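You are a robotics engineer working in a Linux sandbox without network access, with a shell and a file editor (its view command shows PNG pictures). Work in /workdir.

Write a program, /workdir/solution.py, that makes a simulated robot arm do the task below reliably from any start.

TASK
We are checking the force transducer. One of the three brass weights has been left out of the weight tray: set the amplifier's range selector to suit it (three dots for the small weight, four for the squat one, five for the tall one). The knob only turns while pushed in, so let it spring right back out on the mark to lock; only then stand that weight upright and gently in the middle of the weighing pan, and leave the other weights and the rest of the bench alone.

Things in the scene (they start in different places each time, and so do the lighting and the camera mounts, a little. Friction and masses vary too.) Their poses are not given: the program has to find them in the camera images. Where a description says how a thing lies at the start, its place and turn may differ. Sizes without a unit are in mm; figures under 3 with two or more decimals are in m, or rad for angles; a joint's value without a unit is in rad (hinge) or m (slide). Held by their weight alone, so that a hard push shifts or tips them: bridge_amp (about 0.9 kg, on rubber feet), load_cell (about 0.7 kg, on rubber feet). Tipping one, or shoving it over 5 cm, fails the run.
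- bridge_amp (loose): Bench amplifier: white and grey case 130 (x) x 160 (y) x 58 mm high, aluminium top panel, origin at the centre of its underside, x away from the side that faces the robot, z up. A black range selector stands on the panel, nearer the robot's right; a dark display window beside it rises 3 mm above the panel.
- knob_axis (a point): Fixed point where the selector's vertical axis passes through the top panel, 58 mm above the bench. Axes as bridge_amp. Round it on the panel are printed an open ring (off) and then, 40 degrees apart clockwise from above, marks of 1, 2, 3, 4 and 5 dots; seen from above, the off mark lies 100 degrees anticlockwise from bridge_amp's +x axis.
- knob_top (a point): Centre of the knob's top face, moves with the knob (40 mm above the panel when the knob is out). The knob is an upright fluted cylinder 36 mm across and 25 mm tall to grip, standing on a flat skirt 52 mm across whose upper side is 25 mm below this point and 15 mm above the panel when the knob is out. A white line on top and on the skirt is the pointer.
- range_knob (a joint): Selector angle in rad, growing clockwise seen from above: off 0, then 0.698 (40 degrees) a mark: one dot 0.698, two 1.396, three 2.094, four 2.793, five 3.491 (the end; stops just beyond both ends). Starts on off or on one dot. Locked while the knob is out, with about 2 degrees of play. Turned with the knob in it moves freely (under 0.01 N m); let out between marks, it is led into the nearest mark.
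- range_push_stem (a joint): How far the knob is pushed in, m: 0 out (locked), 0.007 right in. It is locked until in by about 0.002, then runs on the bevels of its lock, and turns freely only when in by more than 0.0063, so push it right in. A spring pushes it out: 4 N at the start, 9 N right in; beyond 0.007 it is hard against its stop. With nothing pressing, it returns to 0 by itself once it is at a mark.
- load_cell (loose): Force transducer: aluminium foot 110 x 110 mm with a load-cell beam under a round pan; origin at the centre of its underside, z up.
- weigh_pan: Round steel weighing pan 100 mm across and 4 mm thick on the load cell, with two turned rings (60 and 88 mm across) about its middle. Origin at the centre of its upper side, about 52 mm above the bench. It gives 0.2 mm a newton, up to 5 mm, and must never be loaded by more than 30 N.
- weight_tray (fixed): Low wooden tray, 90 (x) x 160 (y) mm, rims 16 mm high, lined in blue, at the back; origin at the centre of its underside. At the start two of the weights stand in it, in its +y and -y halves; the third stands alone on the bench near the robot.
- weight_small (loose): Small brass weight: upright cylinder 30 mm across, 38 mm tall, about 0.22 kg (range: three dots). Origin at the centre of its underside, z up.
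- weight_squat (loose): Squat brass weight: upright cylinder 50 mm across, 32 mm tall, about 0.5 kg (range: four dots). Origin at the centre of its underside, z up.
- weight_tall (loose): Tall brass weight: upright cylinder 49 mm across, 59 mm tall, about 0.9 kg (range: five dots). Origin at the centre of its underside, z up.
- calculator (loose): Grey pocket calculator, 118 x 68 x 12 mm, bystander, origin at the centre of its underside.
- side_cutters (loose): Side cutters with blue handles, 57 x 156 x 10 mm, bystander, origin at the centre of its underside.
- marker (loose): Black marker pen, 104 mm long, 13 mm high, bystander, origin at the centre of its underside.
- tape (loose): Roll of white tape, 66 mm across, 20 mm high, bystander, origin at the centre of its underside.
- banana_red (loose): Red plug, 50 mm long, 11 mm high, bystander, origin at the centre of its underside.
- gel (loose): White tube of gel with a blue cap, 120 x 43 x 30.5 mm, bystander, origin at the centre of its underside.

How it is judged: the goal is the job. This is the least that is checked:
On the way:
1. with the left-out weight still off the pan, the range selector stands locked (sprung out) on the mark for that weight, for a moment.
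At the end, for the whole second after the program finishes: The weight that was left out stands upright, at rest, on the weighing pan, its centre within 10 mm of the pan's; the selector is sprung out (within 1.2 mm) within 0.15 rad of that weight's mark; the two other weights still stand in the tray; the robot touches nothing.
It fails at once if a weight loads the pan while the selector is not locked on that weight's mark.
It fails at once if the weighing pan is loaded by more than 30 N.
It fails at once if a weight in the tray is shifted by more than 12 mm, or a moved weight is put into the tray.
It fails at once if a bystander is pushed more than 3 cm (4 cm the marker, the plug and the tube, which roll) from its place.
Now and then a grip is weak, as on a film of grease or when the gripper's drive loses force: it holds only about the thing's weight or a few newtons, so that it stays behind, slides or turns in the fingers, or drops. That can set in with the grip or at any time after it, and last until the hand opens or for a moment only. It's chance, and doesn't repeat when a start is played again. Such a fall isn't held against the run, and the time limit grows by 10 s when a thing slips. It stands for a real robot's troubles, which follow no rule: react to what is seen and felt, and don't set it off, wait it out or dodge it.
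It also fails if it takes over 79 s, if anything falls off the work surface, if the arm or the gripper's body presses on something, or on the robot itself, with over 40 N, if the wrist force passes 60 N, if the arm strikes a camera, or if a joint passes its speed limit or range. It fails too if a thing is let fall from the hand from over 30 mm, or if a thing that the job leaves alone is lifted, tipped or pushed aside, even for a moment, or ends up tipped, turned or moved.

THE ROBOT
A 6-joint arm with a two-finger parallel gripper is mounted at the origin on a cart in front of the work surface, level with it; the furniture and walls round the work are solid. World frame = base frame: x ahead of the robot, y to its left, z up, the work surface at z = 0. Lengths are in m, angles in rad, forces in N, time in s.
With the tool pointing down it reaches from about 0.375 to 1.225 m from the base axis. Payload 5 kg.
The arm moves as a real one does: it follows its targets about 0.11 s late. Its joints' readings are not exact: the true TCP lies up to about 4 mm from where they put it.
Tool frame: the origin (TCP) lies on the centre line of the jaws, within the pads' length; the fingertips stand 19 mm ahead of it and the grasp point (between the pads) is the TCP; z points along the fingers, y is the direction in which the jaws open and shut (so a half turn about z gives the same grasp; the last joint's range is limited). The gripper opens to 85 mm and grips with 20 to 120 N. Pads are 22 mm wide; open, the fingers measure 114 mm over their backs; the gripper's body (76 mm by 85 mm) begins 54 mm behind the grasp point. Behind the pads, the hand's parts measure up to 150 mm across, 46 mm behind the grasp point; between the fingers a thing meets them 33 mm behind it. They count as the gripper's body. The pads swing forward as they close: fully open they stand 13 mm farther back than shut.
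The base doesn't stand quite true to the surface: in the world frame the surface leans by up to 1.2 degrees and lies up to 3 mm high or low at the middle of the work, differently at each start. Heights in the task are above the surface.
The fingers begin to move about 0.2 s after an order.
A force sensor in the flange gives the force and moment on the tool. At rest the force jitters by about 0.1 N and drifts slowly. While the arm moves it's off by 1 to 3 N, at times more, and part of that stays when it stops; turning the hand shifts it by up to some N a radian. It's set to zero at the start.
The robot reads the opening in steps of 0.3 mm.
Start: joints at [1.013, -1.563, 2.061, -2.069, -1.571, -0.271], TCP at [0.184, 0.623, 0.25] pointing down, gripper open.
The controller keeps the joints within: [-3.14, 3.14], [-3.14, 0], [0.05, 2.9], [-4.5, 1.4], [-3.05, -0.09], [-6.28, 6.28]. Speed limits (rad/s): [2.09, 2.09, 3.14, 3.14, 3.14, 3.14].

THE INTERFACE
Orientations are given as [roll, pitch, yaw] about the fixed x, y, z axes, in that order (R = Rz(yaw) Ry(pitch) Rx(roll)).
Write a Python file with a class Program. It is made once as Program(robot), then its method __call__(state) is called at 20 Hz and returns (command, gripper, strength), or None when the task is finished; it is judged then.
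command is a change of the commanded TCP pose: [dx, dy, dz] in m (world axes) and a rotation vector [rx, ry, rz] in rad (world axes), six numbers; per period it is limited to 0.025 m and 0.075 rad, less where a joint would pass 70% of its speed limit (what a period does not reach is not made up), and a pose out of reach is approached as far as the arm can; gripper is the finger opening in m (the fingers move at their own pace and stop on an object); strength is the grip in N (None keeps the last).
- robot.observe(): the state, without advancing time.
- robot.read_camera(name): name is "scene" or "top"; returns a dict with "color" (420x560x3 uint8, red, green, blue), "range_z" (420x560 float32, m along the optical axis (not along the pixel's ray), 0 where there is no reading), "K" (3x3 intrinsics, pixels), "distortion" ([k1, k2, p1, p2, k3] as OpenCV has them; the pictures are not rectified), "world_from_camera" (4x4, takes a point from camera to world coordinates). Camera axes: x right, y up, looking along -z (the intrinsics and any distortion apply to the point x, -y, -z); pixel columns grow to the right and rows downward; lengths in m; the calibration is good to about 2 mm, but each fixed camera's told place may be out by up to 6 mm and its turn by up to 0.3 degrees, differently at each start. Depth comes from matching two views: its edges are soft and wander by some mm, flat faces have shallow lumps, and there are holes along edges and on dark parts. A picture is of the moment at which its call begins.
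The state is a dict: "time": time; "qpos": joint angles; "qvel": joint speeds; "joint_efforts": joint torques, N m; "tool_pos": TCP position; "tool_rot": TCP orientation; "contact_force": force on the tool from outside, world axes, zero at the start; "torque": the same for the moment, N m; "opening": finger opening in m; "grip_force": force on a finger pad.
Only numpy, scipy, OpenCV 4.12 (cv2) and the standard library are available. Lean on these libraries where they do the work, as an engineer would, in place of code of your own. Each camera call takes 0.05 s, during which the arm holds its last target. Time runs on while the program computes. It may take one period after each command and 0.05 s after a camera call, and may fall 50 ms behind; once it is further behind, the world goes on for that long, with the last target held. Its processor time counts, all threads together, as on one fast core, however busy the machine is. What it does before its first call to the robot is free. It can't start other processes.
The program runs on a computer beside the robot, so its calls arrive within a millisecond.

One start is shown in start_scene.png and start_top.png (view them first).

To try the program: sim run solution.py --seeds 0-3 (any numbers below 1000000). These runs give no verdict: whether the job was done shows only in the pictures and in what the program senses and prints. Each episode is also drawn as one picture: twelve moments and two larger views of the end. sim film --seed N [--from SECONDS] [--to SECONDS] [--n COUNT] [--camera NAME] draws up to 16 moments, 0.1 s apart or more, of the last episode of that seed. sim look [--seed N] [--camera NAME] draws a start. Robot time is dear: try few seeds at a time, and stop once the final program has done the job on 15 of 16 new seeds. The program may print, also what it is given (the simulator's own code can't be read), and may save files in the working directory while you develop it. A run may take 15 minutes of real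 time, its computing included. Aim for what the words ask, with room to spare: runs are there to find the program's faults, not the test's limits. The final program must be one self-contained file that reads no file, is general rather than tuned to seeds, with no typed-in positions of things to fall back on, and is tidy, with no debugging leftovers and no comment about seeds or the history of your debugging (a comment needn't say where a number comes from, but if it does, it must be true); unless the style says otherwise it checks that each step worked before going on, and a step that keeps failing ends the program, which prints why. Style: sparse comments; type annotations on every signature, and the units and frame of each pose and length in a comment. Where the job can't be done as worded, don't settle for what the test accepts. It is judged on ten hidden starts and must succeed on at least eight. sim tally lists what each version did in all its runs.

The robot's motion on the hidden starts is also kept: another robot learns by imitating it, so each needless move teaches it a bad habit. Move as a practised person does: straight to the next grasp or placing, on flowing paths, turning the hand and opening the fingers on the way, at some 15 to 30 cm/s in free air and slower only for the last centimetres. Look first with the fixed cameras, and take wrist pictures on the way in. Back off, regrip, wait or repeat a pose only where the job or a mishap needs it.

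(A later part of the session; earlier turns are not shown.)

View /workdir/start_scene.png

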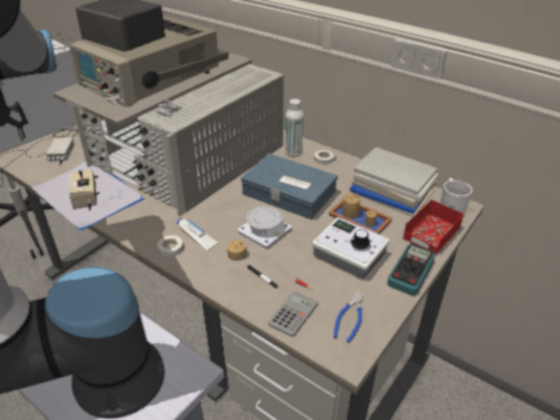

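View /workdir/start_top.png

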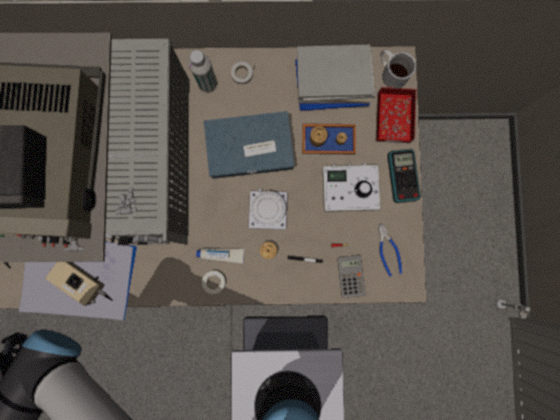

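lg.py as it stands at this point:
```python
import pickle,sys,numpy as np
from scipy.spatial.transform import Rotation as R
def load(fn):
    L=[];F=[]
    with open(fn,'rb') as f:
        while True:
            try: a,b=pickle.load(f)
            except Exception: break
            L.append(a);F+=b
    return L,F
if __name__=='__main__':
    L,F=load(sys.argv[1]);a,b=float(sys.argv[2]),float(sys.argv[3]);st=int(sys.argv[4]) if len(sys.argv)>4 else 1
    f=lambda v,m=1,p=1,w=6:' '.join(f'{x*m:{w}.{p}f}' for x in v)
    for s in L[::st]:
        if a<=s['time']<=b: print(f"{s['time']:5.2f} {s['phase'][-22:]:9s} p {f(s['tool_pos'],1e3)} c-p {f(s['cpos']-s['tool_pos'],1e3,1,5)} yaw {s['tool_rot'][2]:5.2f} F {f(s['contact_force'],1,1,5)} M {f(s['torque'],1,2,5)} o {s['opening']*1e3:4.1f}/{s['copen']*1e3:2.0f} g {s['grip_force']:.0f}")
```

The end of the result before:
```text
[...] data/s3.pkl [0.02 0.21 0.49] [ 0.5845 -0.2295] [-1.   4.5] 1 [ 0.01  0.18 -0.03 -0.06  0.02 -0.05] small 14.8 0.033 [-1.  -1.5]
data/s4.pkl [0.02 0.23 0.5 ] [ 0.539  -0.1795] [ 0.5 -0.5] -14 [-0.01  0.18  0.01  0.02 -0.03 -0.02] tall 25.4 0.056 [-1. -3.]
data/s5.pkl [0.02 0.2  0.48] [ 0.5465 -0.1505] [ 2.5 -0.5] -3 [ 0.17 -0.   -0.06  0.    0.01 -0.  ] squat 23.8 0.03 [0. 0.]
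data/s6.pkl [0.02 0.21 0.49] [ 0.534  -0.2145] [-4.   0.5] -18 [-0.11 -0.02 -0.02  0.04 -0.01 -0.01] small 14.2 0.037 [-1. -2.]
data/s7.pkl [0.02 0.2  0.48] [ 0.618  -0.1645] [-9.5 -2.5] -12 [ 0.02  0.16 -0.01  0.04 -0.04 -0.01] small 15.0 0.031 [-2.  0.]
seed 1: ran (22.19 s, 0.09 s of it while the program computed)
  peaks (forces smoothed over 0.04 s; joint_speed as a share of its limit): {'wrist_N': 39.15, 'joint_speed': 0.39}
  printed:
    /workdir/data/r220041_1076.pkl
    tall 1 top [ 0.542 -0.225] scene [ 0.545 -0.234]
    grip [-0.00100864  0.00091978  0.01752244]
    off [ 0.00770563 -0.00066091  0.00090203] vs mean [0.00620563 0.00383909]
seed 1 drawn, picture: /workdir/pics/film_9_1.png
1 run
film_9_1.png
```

```bash
cd /workdir; python3 lg.py data/r220041_1076.pkl 0 4.3 5;python3 lg.py data/r220041_1076.pkl 4.3 12.5
```

```bash
cd /workdir; python3 lg.py data/r220041_1076.pkl 12.5 23
```

View /workdir/pics/film_9_1.png

```text
 0.00 go        p  183.9  623.5  250.3 c-p   1.1  -2.6   0.4 yaw  1.28 F   0.0   0.0   0.0 M  0.01  0.00  0.00 o 85.4/62 g 0
 0.64 go        p  187.7  614.6  251.6 c-p   8.4 -19.9   2.8 yaw  1.28 F  -0.7   1.6  -0.8 M  0.15  0.06  0.01 o 80.0/62 g 0
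 0.89 go        p  205.9  572.3  257.3 c-p  17.0 -40.6   4.7 yaw  1.23 F  -0.8   0.5  -0.1 M  0.10  0.04  0.01 o 62.0/62 g 0
 1.14 go        p  234.5  505.4  264.9 c-p  17.6 -42.3   3.8 yaw  1.15 F  -2.8   0.1  -1.8 M  0.01  0.00  0.02 o 62.0/62 g 0
 1.39 go        p  263.8  436.7  271.0 c-p  17.6 -42.4   2.8 yaw  1.05 F  -0.2   0.4  -0.5 M  0.01  0.01  0.01 o 62.0/62 g 0
 1.64 go        p  293.1  367.9  275.4 c-p  17.6 -42.5   1.8 yaw  0.92 F  -3.9   2.1  -1.0 M  0.01  0.01  0.02 o 62.0/62 g 0
 1.89 go        p  322.4  299.1  278.2 c-p  17.6 -42.6   0.7 yaw  0.78 F  -3.9  -0.8   1.7 M  0.01  0.01  0.01 o 62.0/62 g 0
 2.14 go        p  351.7  230.2  279.1 c-p  17.6 -42.6  -0.4 yaw  0.64 F  -4.2   2.0  -0.5 M  0.01  0.01  0.01 o 62.0/62 g 0
 2.39 go        p  381.0  161.4  277.9 c-p  17.6 -42.7  -1.8 yaw  0.49 F  -4.5  -0.1   1.4 M  0.01  0.00  0.01 o 62.0/62 g 0
 2.64 go        p  410.2   92.6  274.4 c-p  17.6 -42.7  -3.7 yaw  0.35 F  -5.3  -0.1   1.1 M  0.01  0.01 -0.01 o 62.0/62 g 0
 2.89 go        p  439.3   24.0  267.8 c-p  17.5 -42.5  -6.1 yaw  0.23 F  -7.8   0.6   0.7 M  0.02  0.01 -0.02 o 62.0/62 g 0
 3.14 go        p  468.2  -44.3  257.0 c-p  17.3 -41.9  -9.6 yaw  0.12 F  -8.0  -0.1   0.7 M  0.02  0.02 -0.02 o 62.0/62 g 0
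 3.39 go        p  496.5 -111.4  239.8 c-p  16.6 -40.3 -15.5 yaw  0.05 F  -7.7  -0.8   0.2 M  0.01  0.01 -0.03 o 62.0/62 g 0
 3.64 go        p  523.3 -175.1  211.3 c-p  13.7 -33.8 -27.2 yaw  0.01 F  -7.0  -0.2  -1.5 M -0.03 -0.01 -0.03 o 62.0/62 g 0
 3.89 go        p  541.9 -220.7  164.6 c-p   3.3  -9.1 -33.2 yaw -0.00 F  -8.7  -1.2   0.4 M -0.14 -0.06 -0.03 o 62.0/62 g 0
 4.14 go        p  544.9 -229.6  115.7 c-p  -0.0  -0.1 -14.3 yaw -0.00 F  -7.8   0.8   0.1 M  0.01  0.00 -0.04 o 62.0/62 g 0
 4.34 settle    p  544.6 -229.6  100.9 c-p   0.2  -0.1  -0.9 yaw -0.00 F  -8.4   0.0  -0.0 M  0.02  0.01 -0.04 o 62.0/62 g 0
 4.39 settle    p  544.7 -229.6  100.3 c-p   0.1  -0.1  -0.3 yaw -0.00 F  -8.8   0.2   0.4 M  0.01  0.00 -0.04 o 62.0/62 g 0
 4.44 settle    p  544.7 -229.7  100.1 c-p   0.1  -0.1  -0.1 yaw -0.00 F  -8.6  -0.0   0.3 M  0.02  0.00 -0.04 o 62.0/62 g 0
 4.49 settle    p  544.8 -229.7  100.0 c-p   0.0  -0.0  -0.0 yaw  0.00 F  -8.7   0.4   0.2 M  0.02  0.01 -0.04 o 62.0/62 g 0
 4.54 centre    p  544.8 -229.7  100.0 c-p   0.0  -0.0   0.0 yaw  0.00 F  -8.9   0.1   0.1 M  0.01  0.01 -0.04 o 62.0/61 g 0
 4.59 centre    p  544.8 -229.7  100.0 c-p   0.0  -0.0   0.0 yaw  0.00 F  -8.7   0.2  -0.1 M  0.02  0.01 -0.04 o 62.0/60 g 0
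 4.64 centre    p  544.8 -229.7  100.0 c-p   0.0   0.0   0.0 yaw  0.00 F  -8.7   0.1   0.4 M  0.02  0.01 -0.04 o 62.0/58 g 0
 4.69 centre    p  544.8 -229.7  100.0 c-p   0.0   0.0   0.0 yaw  0.00 F  -8.8  -0.0   0.2 M  0.01  0.01 -0.04 o 62.0/57 g 0
 4.74 centre    p  544.8 -229.7  100.0 c-p  -0.0   0.0  -0.0 yaw  0.00 F  -8.3  -0.2   0.2 M  0.02  0.01 -0.04 o 62.0/56 g 0
 4.79 centre    p  544.8 -229.7  100.0 c-p  -0.0   0.0  -0.0 yaw  0.00 F  -8.7   0.2   0.4 M  0.02  0.00 -0.04 o 60.9/55 g 0
 4.84 centre    p  544.8 -229.7  100.0 c-p  -0.0   0.0  -0.0 yaw  0.00 F  -8.6  -0.1   0.0 M  0.01  0.00 -0.04 o 59.6/54 g 0
 4.89 centre    p  544.8 -229.7  100.0 c-p   0.0   0.0   0.0 yaw  0.00 F  -8.6   0.5   0.3 M  0.02  0.01 -0.04 o 58.5/52 g 0
 4.94 centre    p  544.8 -229.7  100.0 c-p   0.0   0.0   0.0 yaw  0.00 F  -8.1   0.4   0.2 M  0.02  0.01 -0.05 o 57.1/51 g 0
 4.99 centre    p  544.8 -229.7  100.0 c-p  -0.0   0.0  -0.0 yaw  0.00 F  -8.9  -0.2   0.2 M  0.02  0.01 -0.04 o 56.0/50 g 0
 5.04 centre    p  544.8 -229.7  100.0 c-p  -0.0   0.0  -0.0 yaw  0.00 F  -8.8   0.2   0.5 M  0.02  0.01 -0.04 o 54.9/49 g 0
 5.09 centre    p  544.8 -229.7  100.0 c-p   0.0   0.0   0.0 yaw  0.00 F  -8.8  -0.0   0.4 M  0.01  0.01 -0.04 o 53.6/48 g 0
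 5.14 centre    p  544.8 -229.7  100.0 c-p  -0.0   0.0  -0.0 yaw  0.00 F  -8.6  -0.1   0.4 M  0.02  0.01 -0.05 o 52.5/46 g 0
 5.19 centre    p  544.8 -229.7  100.0 c-p  -0.0  -0.0   0.0 yaw  0.00 F  -8.8   0.1   0.5 M  0.02  0.01 -0.04 o 51.1/45 g 0
 5.24 centre    p  544.8 -229.7  100.0 c-p  -0.0   0.0  -0.0 yaw  0.00 F  -9.1   0.1   0.3 M  0.01  0.01 -0.04 o 50.0/44 g 0
 5.29 centre    p  544.8 -229.7  100.0 c-p   0.0  -0.0   0.0 yaw  0.00 F  -9.0   0.2   0.3 M  0.02 -0.00 -0.04 o 49.0/43 g 0
 5.34 centre    p  544.8 -229.7  100.0 c-p   0.0  -0.0   0.0 yaw  0.00 F  -8.6   0.1   0.2 M  0.02  0.01 -0.05 o 47.6/42 g 0
 5.39 centre    p  544.8 -229.7  100.0 c-p   0.0   0.0   0.0 yaw  0.00 F  -8.7   0.2   0.2 M  0.01  0.01 -0.04 o 46.5/40 g 0
 5.44 centre    p  544.8 -229.7  100.0 c-p   0.0   0.0   0.0 yaw  0.00 F  -8.4   0.1   0.6 M  0.01  0.01 -0.04 o 45.2/40 g 0
 5.49 centre    p  544.8 -229.7  100.0 c-p   0.0  -0.0  -0.0 yaw  0.00 F  -8.3   0.1  -0.0 M  0.02  0.00 -0.04 o 44.1/40 g 0
 5.54 centre    p  544.8 -229.7  100.0 c-p   0.0   0.0  -0.0 yaw  0.00 F  -8.3   0.4   0.6 M  0.01  0.01 -0.04 o 42.7/40 g 0
 5.59 centre    p  544.8 -229.7  100.0 c-p   0.0   0.0  -0.0 yaw  0.00 F  -8.5   0.2   0.2 M  0.01  0.00 -0.04 o 41.6/40 g 0
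 5.64 push      p  544.8 -229.7  100.0 c-p  -0.0   0.0  -0.6 yaw  0.00 F  -8.5   0.2  -0.0 M  0.01  0.00 -0.04 o 40.5/40 g 0
 5.69 push      p  544.8 -229.7  100.0 c-p  -0.0  -0.0  -1.2 yaw  0.00 F  -8.7  -0.1   0.5 M  0.02  0.01 -0.04 o 40.0/40 g 0
 5.74 push      p  544.8 -229.7   99.8 c-p  -0.0   0.0  -1.6 yaw  0.00 F  -8.8   0.4   0.4 M  0.01  0.01 -0.04 o 40.0/40 g 0
 5.79 push      p  544.8 -229.8   99.4 c-p  -0.1   0.0  -1.8 yaw  0.00 F  -8.7  -0.1   0.2 M  0.02  0.00 -0.04 o 40.0/40 g 0
 5.84 push      p  544.8 -229.7   98.9 c-p  -0.0   0.0  -1.8 yaw  0.00 F  -8.1  -0.2   0.5 M  0.01 -0.00 -0.04 o 40.0/40 g 0
 5.89 push      p  544.8 -229.7   98.3 c-p  -0.0   0.0  -1.8 yaw  0.00 F  -8.9   0.2   0.0 M  0.01  0.01 -0.04 o 40.0/40 g 0
 5.94 push      p  544.8 -229.7   97.7 c-p  -0.0  -0.0  -1.8 yaw  0.00 F  -8.9   0.3   0.6 M  0.01  0.01 -0.03 o 40.0/40 g 0
 5.99 push      p  544.8 -229.7   97.1 c-p  -0.0   0.0  -1.9 yaw  0.00 F  -9.5  -0.1   0.4 M  0.02  0.00 -0.03 o 40.0/40 g 0
 6.04 push      p  544.8 -229.7   96.5 c-p  -0.0   0.0  -1.9 yaw  0.00 F  -8.4  -0.2   0.6 M  0.01 -0.01 -0.04 o 40.0/40 g 0
 6.09 push      p  544.8 -229.7   95.9 c-p  -0.0   0.0  -1.9 yaw  0.00 F  -8.4   0.4   0.4 M  0.02 -0.00 -0.04 o 40.0/40 g 0
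 6.14 push      p  544.7 -229.7   95.3 c-p  -0.0  -0.0  -1.8 yaw  0.00 F  -8.6   0.3   0.5 M  0.02  0.01 -0.03 o 40.0/40 g 0
 6.19 push      p  544.7 -229.7   94.7 c-p  -0.0   0.0  -1.9 yaw  0.00 F  -8.5   0.4   0.2 M  0.02  0.01 -0.04 o 40.0/40 g 0
 6.24 push      p  544.7 -229.7   94.1 c-p  -0.0   0.0  -1.9 yaw  0.00 F  -8.6   0.3   0.8 M  0.02 -0.01 -0.04 o 40.0/40 g 0
 6.29 push      p  544.7 -229.7   93.5 c-p  -0.0   0.0  -1.8 yaw  0.00 F  -8.5   0.4   0.4 M  0.02  0.01 -0.04 o 40.0/40 g 0
 6.34 push      p  544.7 -229.7   92.9 c-p  -0.0   0.0  -1.8 yaw  0.00 F  -9.1   0.5   0.2 M  0.02  0.00 -0.04 o 40.0/40 g 0
 6.39 push      p  544.7 -229.7   92.3 c-p  -0.0   0.0  -1.9 yaw  0.00 F  -8.8   0.3   0.6 M  0.02  0.00 -0.03 o 40.0/40 g 0
 6.44 push      p  544.7 -229.7   91.7 c-p  -0.0   0.0  -1.9 yaw  0.00 F  -8.3   0.4   0.3 M  0.02 -0.00 -0.04 o 40.0/40 g 0
 6.49 push      p  544.7 -229.7   91.1 c-p  -0.0  -0.0  -1.8 yaw  0.00 F  -8.4  -0.0   0.0 M  0.02 -0.00 -0.04 o 40.0/40 g 0
 6.54 push      p  544.7 -229.7   90.5 c-p  -0.1   0.0  -1.9 yaw  0.00 F  -9.4   1.6   4.2 M  0.45  0.28 -0.03 o 40.0/40 g 2
 6.59 push      p  544.7 -229.7   90.0 c-p  -0.1   0.0  -2.0 yaw  0.00 F  -9.4   1.6   4.4 M  0.50  0.37 -0.03 o 40.0/40 g 2
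 6.64 push      p  544.7 -229.7   89.4 c-p  -0.1   0.0  -2.0 yaw  0.00 F  -9.8   1.6   5.2 M  0.53  0.44 -0.03 o 40.0/40 g 2
 6.69 push      p  544.7 -229.7   88.8 c-p  -0.1   0.0  -2.0 yaw  0.00 F -10.1   1.7   6.2 M  0.55  0.50 -0.04 o 40.0/40 g 2
 6.74 push      p  544.7 -229.7   88.2 c-p  -0.1   0.1  -2.0 yaw  0.00 F -10.1   1.5   6.2 M  0.58  0.56 -0.03 o 40.0/40 g 3
 6.79 push      p  544.7 -229.7   87.6 c-p  -0.1   0.1  -2.0 yaw  0.00 F -10.1   1.9   6.0 M  0.60  0.62 -0.04 o 40.0/40 g 3
 6.84 push      p  544.7 -229.7   87.1 c-p  -0.1   0.1  -2.0 yaw  0.00 F -10.9   2.2   6.2 M  0.62  0.68 -0.03 o 40.0/40 g 3
 6.89 push      p  544.7 -229.7   86.5 c-p  -0.1   0.1  -2.0 yaw  0.00 F -10.8   1.7   7.0 M  0.61  0.75 -0.03 o 40.0/40 g 3
 6.94 push      p  544.7 -229.7   85.9 c-p  -0.1   0.2  -2.0 yaw  0.00 F -10.7   2.3   7.4 M  0.57  0.80 -0.03 o 40.0/40 g 3
 6.99 push      p  544.7 -229.7   85.3 c-p  -0.1   0.2  -2.1 yaw  0.00 F -10.9   2.0   7.7 M  0.57  0.85 -0.04 o 40.0/40 g 4
 7.04 push      p  544.7 -229.6   84.7 c-p  -0.2   0.2  -2.1 yaw  0.00 F -10.9   1.9   8.2 M  0.55  0.91 -0.04 o 40.0/40 g 4
 7.09 push      p  544.7 -229.6   84.1 c-p  -0.2   0.2  -2.1 yaw  0.00 F -11.3   1.6   8.7 M  0.54  0.96 -0.04 o 40.0/40 g 4
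 7.14 hold      p  544.7 -229.6   83.6 c-p  -0.2   0.2  -1.5 yaw  0.00 F -12.8   2.2  14.4 M  0.65  1.32 -0.05 o 40.0/40 g 7
 7.19 hold      p  544.9 -229.7   83.3 c-p  -0.3   0.3  -1.2 yaw  0.00 F -19.2   6.5  28.2 M  1.99  3.09 -0.06 o 40.0/40 g 14
 7.24 hold      p  545.0 -229.8   83.1 c-p  -0.4   0.4  -1.1 yaw  0.00 F -21.5   8.3  33.6 M  2.58  3.94 -0.07 o 40.0/40 g 17
 7.29 hold      p  545.0 -229.8   83.1 c-p  -0.4   0.4  -1.1 yaw  0.00 F -22.6   8.7  35.7 M  2.75  4.23 -0.07 o 40.0/40 g 17
 7.34 hold      p  545.0 -229.8   83.1 c-p  -0.4   0.4  -1.1 yaw  0.00 F -22.9   9.4  35.7 M  2.79  4.32 -0.07 o 40.0/40 g 18
 7.39 hold      p  545.0 -229.8   83.1 c-p  -0.4   0.4  -1.1 yaw  0.00 F -23.1   8.9  35.8 M  2.80  4.33 -0.07 o 40.0/40 g 18
 7.44 grip      p  545.0 -229.8   83.1 c-p  -1.0   0.7  -0.8 yaw  0.00 F -23.4   8.8  36.0 M  2.80  4.34 -0.07 o 40.0/30 g 17
 7.49 grip      p  545.0 -229.8   83.1 c-p  -1.4   1.0  -0.5 yaw  0.00 F -22.3   8.6  34.8 M  2.71  4.15 -0.07 o 40.0/30 g 17
 7.54 grip      p  544.8 -229.8   83.2 c-p  -1.6   1.1  -0.3 yaw  0.00 F -18.5   5.9  28.7 M  1.92  2.94 -0.06 o 40.0/30 g 14
 7.59 grip      p  544.6 -229.6   83.4 c-p  -1.4   1.0  -0.4 yaw  0.00 F -12.1   1.7  18.7 M  0.65  1.10 -0.05 o 40.0/30 g 9
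 7.64 grip      p  544.4 -229.5   83.6 c-p  -1.1   0.8  -0.7 yaw -0.00 F  -5.9  -2.2   9.0 M -0.50 -0.71 -0.04 o 40.0/30 g 4
 7.69 grip      p  544.2 -229.2   83.8 c-p  -1.1   0.5  -0.8 yaw  0.00 F -10.7  -4.1  22.3 M -0.53  0.77 -0.04 o 35.4/30 g 21
 7.74 grip      p  544.2 -229.4   84.0 c-p  -1.1   0.7  -1.0 yaw  0.00 F  -7.1   0.3  16.6 M  0.16 -0.23 -0.03 o 35.4/30 g 20
 7.79 grip      p  544.2 -229.4   84.0 c-p  -1.0   0.7  -1.0 yaw  0.00 F  -6.4   0.1  14.6 M  0.20 -0.50 -0.03 o 35.4/30 g 19
 7.84 grip      p  544.2 -229.4   84.1 c-p  -0.9   0.7  -1.1 yaw  0.00 F  -5.6   0.3  13.4 M  0.10 -0.70 -0.03 o 35.4/30 g 20
 7.89 grip      p  544.2 -229.4   84.1 c-p  -0.9   0.7  -1.1 yaw  0.00 F  -5.2  -0.1  13.2 M  0.10 -0.76 -0.03 o 35.4/30 g 20
 7.94 grip      p  544.2 -229.4   84.1 c-p  -0.9   0.7  -1.1 yaw  0.00 F  -5.6   0.1  13.9 M  0.14 -0.62 -0.03 o 35.4/30 g 20
 7.99 grip      p  544.2 -229.4   84.0 c-p  -0.9   0.7  -1.1 yaw  0.00 F  -6.2   0.7  15.3 M  0.23 -0.42 -0.03 o 35.4/30 g 21
 8.04 grip      p  544.2 -229.4   84.0 c-p  -0.9   0.7  -1.1 yaw  0.00 F  -7.2   0.5  16.1 M  0.35 -0.21 -0.03 o 35.4/30 g 21
 8.09 grip      p  544.3 -229.4   84.0 c-p  -0.9   0.7  -1.0 yaw  0.00 F  -7.5   1.0  16.8 M  0.44 -0.11 -0.03 o 35.4/30 g 21
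 8.14 turn      p  544.3 -229.4   84.0 c-p  -0.9   0.7  -1.0 yaw  0.00 F  -7.4   1.3  16.6 M  0.47 -0.10 -0.03 o 35.4/30 g 21
 8.19 turn      p  544.3 -229.4   84.0 c-p  -0.9   0.7  -1.0 yaw -0.00 F  -7.5   1.6  15.9 M  0.45 -0.15 -0.03 o 35.4/30 g 21
 8.24 turn      p  544.3 -229.4   84.0 c-p  -0.9   0.7  -1.0 yaw -0.00 F  -7.4   1.1  15.4 M  0.41 -0.24 -0.03 o 35.4/30 g 21
 8.29 turn      p  544.3 -229.4   84.1 c-p  -0.9   0.6  -1.0 yaw -0.00 F  -7.3   1.3  15.3 M  0.41 -0.29 -0.03 o 35.4/30 g 21
 8.34 turn      p  544.3 -229.4   84.0 c-p  -0.9   0.6  -1.0 yaw -0.01 F  -6.5   0.8  14.8 M  0.45 -0.33 -0.03 o 35.4/30 g 21
 8.39 turn      p  544.3 -229.4   84.1 c-p  -0.9   0.6  -1.0 yaw -0.02 F  -6.8   1.2  15.0 M  0.52 -0.34 -0.03 o 35.4/30 g 21
 8.44 turn      p  544.3 -229.3   84.0 c-p  -0.9   0.6  -1.0 yaw -0.03 F  -7.4   2.2  14.7 M  0.64 -0.32 -0.03 o 35.4/30 g 21
 8.49 turn      p  544.3 -229.3   84.0 c-p  -0.9   0.6  -1.0 yaw -0.04 F  -6.7   2.9  15.0 M  0.78 -0.31 -0.03 o 35.4/30 g 21
 8.54 turn      p  544.3 -229.3   84.0 c-p  -0.8   0.7  -1.0 yaw -0.06 F  -7.8   3.6  15.3 M  0.94 -0.27 -0.04 o 35.4/30 g 21
 8.59 turn      p  544.3 -229.2   84.0 c-p  -0.8   0.7  -1.0 yaw -0.08 F  -7.9   4.1  15.9 M  1.06 -0.20 -0.03 o 35.4/30 g 21
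 8.64 turn      p  544.3 -229.1   84.0 c-p  -0.8   0.7  -0.9 yaw -0.10 F  -8.5   4.1  16.5 M  1.13 -0.17 -0.04 o 35.4/30 g 21
 8.69 turn      p  544.3 -229.1   84.0 c-p  -0.9   0.7  -0.9 yaw -0.13 F  -8.4   4.0  15.8 M  1.16 -0.18 -0.03 o 35.4/30 g 21
 8.74 turn      p  544.3 -229.0   84.0 c-p  -0.8   0.7  -0.9 yaw -0.16 F  -7.9   4.0  15.4 M  1.18 -0.26 -0.04 o 35.4/30 g 21
 8.79 turn      p  544.3 -228.9   84.1 c-p  -0.8   0.7  -0.9 yaw -0.19 F  -7.4   4.9  15.3 M  1.21 -0.35 -0.04 o 35.4/30 g 21
 8.84 turn      p  544.3 -228.8   84.0 c-p  -0.8   0.7  -0.9 yaw -0.22 F  -7.5   4.2  15.8 M  1.27 -0.42 -0.05 o 35.4/30 g 21
 8.89 turn      p  544.3 -228.7   84.0 c-p  -0.8   0.7  -0.9 yaw -0.26 F  -8.1   4.5  14.7 M  1.29 -0.47 -0.06 o 35.4/30 g 21
 8.94 turn      p  544.4 -228.6   84.0 c-p  -0.8   0.8  -0.9 yaw -0.30 F  -8.5   5.7  14.3 M  1.35 -0.54 -0.05 o 35.4/30 g 21
 8.99 turn      p  544.4 -228.5   84.1 c-p  -0.8   0.8  -1.0 yaw -0.34 F  -7.6   6.0  14.5 M  1.41 -0.63 -0.05 o 35.4/30 g 21
 9.04 turn      p  544.4 -228.3   84.0 c-p  -0.8   0.8  -1.0 yaw -0.38 F  -7.0   6.1  14.2 M  1.43 -0.75 -0.06 o 35.4/30 g 21
 9.09 turn      p  544.5 -228.2   84.1 c-p  -0.8   0.9  -1.0 yaw -0.42 F  -7.4   6.3  14.0 M  1.39 -0.86 -0.07 o 35.4/30 g 21
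 9.14 turn      p  544.5 -228.1   84.0 c-p  -0.8   0.9  -1.0 yaw -0.47 F  -7.0   7.2  15.0 M  1.34 -0.94 -0.07 o 35.4/30 g 21
 9.19 turn      p  544.6 -227.9   84.0 c-p  -0.8   1.0  -1.0 yaw -0.52 F  -6.4   6.8  15.0 M  1.26 -1.04 -0.08 o 35.4/30 g 21
 9.24 turn      p  544.6 -227.8   84.0 c-p  -0.8   1.0  -1.0 yaw -0.56 F  -6.1   7.1  14.0 M  1.13 -1.15 -0.07 o 35.4/30 g 20
 9.29 turn      p  544.7 -227.6   84.1 c-p  -0.8   1.1  -1.1 yaw -0.62 F  -6.0   7.8  13.1 M  0.96 -1.27 -0.07 o 35.4/30 g 20
 9.34 turn      p  544.8 -227.5   84.1 c-p  -0.8   1.1  -1.1 yaw -0.67 F  -6.6   5.5  12.6 M  0.78 -1.38 -0.09 o 35.4/30 g 20
 9.39 turn      p  544.9 -227.3   84.1 c-p  -0.9   1.1  -1.2 yaw -0.72 F  -6.5   5.9  11.4 M  0.59 -1.44 -0.09 o 35.4/30 g 20
 9.44 turn      p  545.0 -227.1   84.1 c-p  -0.9   1.1  -1.2 yaw -0.77 F  -6.1   6.2  13.2 M  0.52 -1.55 -0.10 o 35.4/30 g 20
 9.49 turn      p  545.1 -227.0   84.0 c-p  -0.9   1.2  -1.3 yaw -0.83 F  -5.6   7.0  11.8 M  0.50 -1.65 -0.10 o 35.4/30 g 20
 9.54 turn      p  545.2 -226.9   84.0 c-p  -0.9   1.3  -1.3 yaw -0.89 F  -4.9   7.1  13.0 M  0.43 -1.76 -0.10 o 35.4/30 g 20
 9.59 turn      p  545.3 -226.7   84.0 c-p  -0.9   1.3  -1.3 yaw -0.94 F  -4.8   7.0  13.6 M  0.29 -1.86 -0.10 o 35.4/30 g 20
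 9.64 turn      p  545.5 -226.6   84.0 c-p  -1.0   1.4  -1.4 yaw -1.00 F  -4.6   5.7  12.4 M  0.09 -1.93 -0.11 o 35.4/30 g 20
 9.69 turn      p  545.6 -226.5   84.0 c-p  -0.9   1.4  -1.4 yaw -1.06 F  -2.8   6.1  12.8 M -0.16 -2.04 -0.11 o 35.4/30 g 20
 9.74 turn      p  545.8 -226.3   84.0 c-p  -0.9   1.4  -1.5 yaw -1.12 F  -3.0   5.2  13.2 M -0.36 -2.13 -0.12 o 35.4/30 g 20
 9.79 turn      p  546.0 -226.2   84.0 c-p  -0.9   1.4  -1.5 yaw -1.18 F  -3.5   4.2  13.5 M -0.56 -2.12 -0.14 o 35.4/30 g 20
 9.84 turn      p  546.1 -226.1   84.0 c-p  -1.0   1.4  -1.5 yaw -1.24 F  -3.1   4.5  13.2 M -0.76 -2.10 -0.13 o 35.4/30 g 20
 9.89 turn      p  546.3 -226.0   84.0 c-p  -1.0   1.5  -1.6 yaw -1.30 F  -2.8   4.3  12.3 M -0.92 -2.13 -0.14 o 35.4/30 g 20
 9.94 turn      p  546.5 -225.9   84.0 c-p  -1.0   1.5  -1.6 yaw -1.36 F  -2.9   4.6  11.5 M -1.10 -2.16 -0.14 o 35.4/30 g 20
 9.99 turn      p  546.7 -225.9   84.0 c-p  -1.0   1.6  -1.7 yaw -1.42 F  -2.8   4.6  11.4 M -1.28 -2.16 -0.14 o 35.4/30 g 20
10.04 turn      p  546.9 -225.8   84.0 c-p  -1.0   1.6  -1.7 yaw -1.48 F  -1.3   3.6  13.2 M -1.48 -2.11 -0.14 o 35.4/30 g 20
10.09 turn      p  547.1 -225.8   83.9 c-p  -1.0   1.7  -1.7 yaw -1.54 F  -1.6   3.9  13.0 M -1.70 -2.03 -0.15 o 35.4/30 g 20
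10.14 turn      p  547.3 -225.7   83.9 c-p  -1.0   1.7  -1.7 yaw -1.60 F  -1.8   2.3  14.2 M -1.95 -1.89 -0.15 o 35.4/30 g 20
10.19 turn      p  547.5 -225.7   83.9 c-p  -1.0   1.8  -1.7 yaw -1.66 F  -2.8   3.8  14.8 M -2.21 -1.75 -0.15 o 35.4/30 g 20
10.24 turn      p  547.7 -225.6   83.9 c-p  -1.1   1.8  -1.7 yaw -1.72 F  -2.9   2.0  14.8 M -2.46 -1.65 -0.15 o 35.4/30 g 20
10.29 turn      p  547.9 -225.6   83.9 c-p  -1.0   1.8  -1.8 yaw -1.78 F  -1.1   0.4  13.6 M -2.75 -1.64 -0.15 o 35.4/30 g 20
10.34 turn      p  548.1 -225.6   83.9 c-p  -1.0   1.8  -1.8 yaw -1.84 F  -1.2  -0.3  12.7 M -3.06 -1.68 -0.15 o 35.4/30 g 20
10.39 turn      p  548.2 -225.6   83.9 c-p  -1.0   1.8  -1.8 yaw -1.90 F  -2.8   0.7  13.5 M -3.06 -1.40 -0.16 o 35.4/30 g 21
10.44 turn      p  548.4 -225.6   83.9 c-p  -1.1   1.8  -1.8 yaw -1.95 F  -3.1   0.3  15.3 M -3.22 -1.24 -0.16 o 35.4/30 g 21
10.49 turn      p  548.6 -225.7   83.9 c-p  -1.1   1.8  -1.9 yaw -2.01 F  -2.5  -0.3  13.8 M -3.38 -1.11 -0.16 o 35.4/30 g 21
10.54 turn      p  548.8 -225.7   83.9 c-p  -1.1   1.8  -1.9 yaw -2.06 F  -3.2  -0.9  12.9 M -3.54 -1.17 -0.17 o 35.4/30 g 21
10.59 turn      p  549.0 -225.7   83.9 c-p  -1.1   1.8  -1.9 yaw -2.12 F  -2.4  -0.1  14.5 M -3.50 -0.94 -0.16 o 35.4/30 g 21
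10.64 turn      p  549.1 -225.8   83.9 c-p  -1.1   1.9  -1.9 yaw -2.17 F  -3.0  -1.3  14.3 M -3.71 -0.87 -0.16 o 35.4/30 g 21
10.69 turn      p  549.3 -225.8   83.9 c-p  -1.1   1.9  -1.9 yaw -2.22 F  -3.6  -1.4  15.1 M -3.68 -0.66 -0.17 o 35.4/30 g 21
10.74 turn      p  549.4 -225.8   83.9 c-p  -1.1   1.9  -1.9 yaw -2.27 F  -3.4  -0.5  15.7 M -3.82 -0.51 -0.16 o 35.4/30 g 21
10.79 turn      p  549.5 -225.9   83.9 c-p  -1.2   2.0  -1.9 yaw -2.32 F  -3.9  -0.4  15.8 M -4.03 -0.45 -0.16 o 35.4/30 g 21
10.84 turn      p  549.7 -225.9   83.9 c-p  -1.2   2.0  -1.8 yaw -2.36 F  -4.4  -0.3  16.8 M -3.95 -0.31 -0.16 o 35.4/30 g 21
10.89 turn      p  549.8 -226.0   83.9 c-p  -1.2   2.0  -1.8 yaw -2.41 F  -3.7  -0.1  16.2 M -3.86 -0.26 -0.16 o 35.4/30 g 21
10.94 turn      p  549.9 -226.0   83.9 c-p  -1.1   2.0  -1.8 yaw -2.45 F  -3.3   0.6  17.4 M -3.81 -0.22 -0.16 o 35.4/30 g 21
10.99 turn      p  549.9 -226.0   83.9 c-p  -1.1   2.0  -1.7 yaw -2.49 F  -2.9  -1.0  16.5 M -3.86 -0.15 -0.16 o 35.4/30 g 21
11.04 turn      p  550.0 -225.9   83.9 c-p  -1.1   1.9  -1.7 yaw -2.53 F  -4.4  -1.0  16.8 M -3.78 -0.02 -0.16 o 35.4/30 g 21
11.09 turn      p  550.1 -225.9   83.9 c-p  -1.1   1.9  -1.7 yaw -2.56 F  -4.6  -1.0  16.5 M -3.73  0.17 -0.17 o 35.4/30 g 21
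11.14 turn      p  550.2 -225.9   83.9 c-p  -1.0   1.9  -1.7 yaw -2.60 F  -3.8  -0.0  15.6 M -3.71  0.27 -0.15 o 35.4/30 g 21
11.19 turn      p  550.3 -225.9   83.9 c-p  -1.0   1.9  -1.7 yaw -2.63 F  -4.5   0.3  16.7 M -3.69  0.34 -0.16 o 35.4/30 g 21
11.24 turn      p  550.3 -225.9   83.9 c-p  -1.0   1.9  -1.6 yaw -2.66 F  -4.4   0.5  16.0 M -3.71  0.45 -0.15 o 35.4/30 g 21
11.29 turn      p  550.4 -225.9   83.9 c-p  -1.0   1.9  -1.6 yaw -2.68 F  -4.2  -0.1  16.3 M -3.69  0.55 -0.15 o 35.4/30 g 21
11.34 turn      p  550.5 -225.9   83.9 c-p  -1.0   1.9  -1.6 yaw -2.71 F  -4.8   0.7  16.2 M -3.68  0.66 -0.16 o 35.4/30 g 21
11.39 turn      p  550.5 -225.9   83.9 c-p  -0.9   1.9  -1.6 yaw -2.73 F  -3.9  -0.2  15.5 M -3.63  0.70 -0.15 o 35.4/30 g 21
11.44 turn      p  550.6 -225.9   83.9 c-p  -0.9   1.8  -1.6 yaw -2.75 F  -4.9  -1.0  15.9 M -3.64  0.83 -0.15 o 35.4/30 g 21
11.49 turn      p  550.7 -225.9   83.9 c-p  -0.9   1.8  -1.5 yaw -2.76 F  -5.2  -0.4  16.1 M -3.65  1.01 -0.15 o 35.4/30 g 21
11.54 turn      p  550.7 -225.9   83.9 c-p  -1.0   1.8  -1.5 yaw -2.77 F  -6.3  -0.3  16.9 M -3.64  1.17 -0.16 o 35.4/30 g 21
11.59 hold      p  550.8 -225.9   83.9 c-p  -1.0   1.8  -1.5 yaw -2.78 F  -6.6  -0.3  16.7 M -3.63  1.28 -0.16 o 35.4/30 g 21
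11.64 hold      p  550.8 -225.8   83.9 c-p  -1.0   1.8  -1.5 yaw -2.79 F  -5.8  -0.3  16.3 M -3.61  1.22 -0.16 o 35.4/30 g 22
11.69 hold      p  550.8 -225.8   83.9 c-p  -1.0   1.8  -1.5 yaw -2.79 F  -6.3  -0.4  15.9 M -3.68  1.25 -0.15 o 35.4/30 g 22
11.74 hold      p  550.8 -225.9   83.9 c-p  -1.0   1.8  -1.5 yaw -2.79 F  -5.7  -0.5  16.1 M -3.69  1.24 -0.15 o 35.4/30 g 22
11.79 hold      p  550.8 -225.8   83.9 c-p  -1.0   1.8  -1.5 yaw -2.79 F  -6.0  -0.6  15.8 M -3.69  1.24 -0.15 o 35.4/30 g 22
11.84 hold      p  550.8 -225.9   83.9 c-p  -1.0   1.8  -1.5 yaw -2.79 F  -6.2  -0.9  16.2 M -3.69  1.24 -0.15 o 35.4/30 g 22
11.89 rise      p  550.8 -225.8   83.9 c-p  -1.0   1.8  -0.5 yaw -2.79 F  -5.7  -0.6  16.0 M -3.69  1.25 -0.15 o 35.4/30 g 22
11.94 rise      p  550.8 -225.8   83.9 c-p  -1.0   1.8   0.4 yaw -2.79 F  -5.4  -1.0  14.5 M -3.78  1.00 -0.15 o 35.4/30 g 22
11.99 rise      p  550.7 -225.6   84.1 c-p  -0.9   1.5   1.2 yaw -2.79 F  -0.9   3.2   8.0 M -2.36 -0.12 -0.17 o 35.4/30 g 21
12.04 rise      p  550.6 -225.3   84.6 c-p  -0.8   1.3   1.8 yaw -2.79 F  -0.0   3.8   7.4 M -2.33 -0.35 -0.16 o 35.4/30 g 21
12.09 rise      p  550.6 -225.2   85.4 c-p  -0.8   1.2   2.0 yaw -2.79 F   0.0   4.1   6.6 M -2.27 -0.38 -0.16 o 35.4/30 g 21
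12.14 rise      p  550.6 -225.2   86.3 c-p  -0.8   1.1   2.1 yaw -2.79 F  -0.4   5.0   5.9 M -2.16 -0.43 -0.16 o 35.4/30 g 21
12.19 rise      p  550.6 -225.1   87.2 c-p  -0.8   1.1   1.1 yaw -2.79 F  -0.3   5.4   5.8 M -2.04 -0.50 -0.17 o 35.4/74 g 21
12.24 rise      p  550.6 -225.1   88.2 c-p  -0.7   1.0   0.2 yaw -2.79 F  -0.1   5.6   5.7 M -1.93 -0.50 -0.18 o 35.4/74 g 20
12.29 rise      p  550.6 -225.0   88.8 c-p  -0.8   1.0  -0.4 yaw -2.79 F   0.2   5.8   5.1 M -1.86 -0.51 -0.18 o 35.4/74 g 20
12.34 rise      p  550.6 -225.0   89.0 c-p  -0.7   0.9  -0.6 yaw -2.79 F   0.3   5.6   4.2 M -1.80 -0.57 -0.18 o 35.4/74 g 20
12.39 rise      p  550.6 -225.0   89.1 c-p  -0.7   0.9  -0.7 yaw -2.79 F   0.8   5.8   4.1 M -1.76 -0.66 -0.19 o 35.4/74 g 20
12.44 rise      p  550.5 -224.8   89.0 c-p  -0.6   0.7  -0.7 yaw -2.79 F  -0.8   9.3   4.2 M -0.71 -0.32 -0.20 o 41.3/74 g 2
12.49 rise      p  550.3 -224.6   88.9 c-p  -0.5   0.5  -0.5 yaw -2.79 F  -1.3  10.2   3.8 M -0.57 -0.27 -0.21 o 48.7/74 g 2
```

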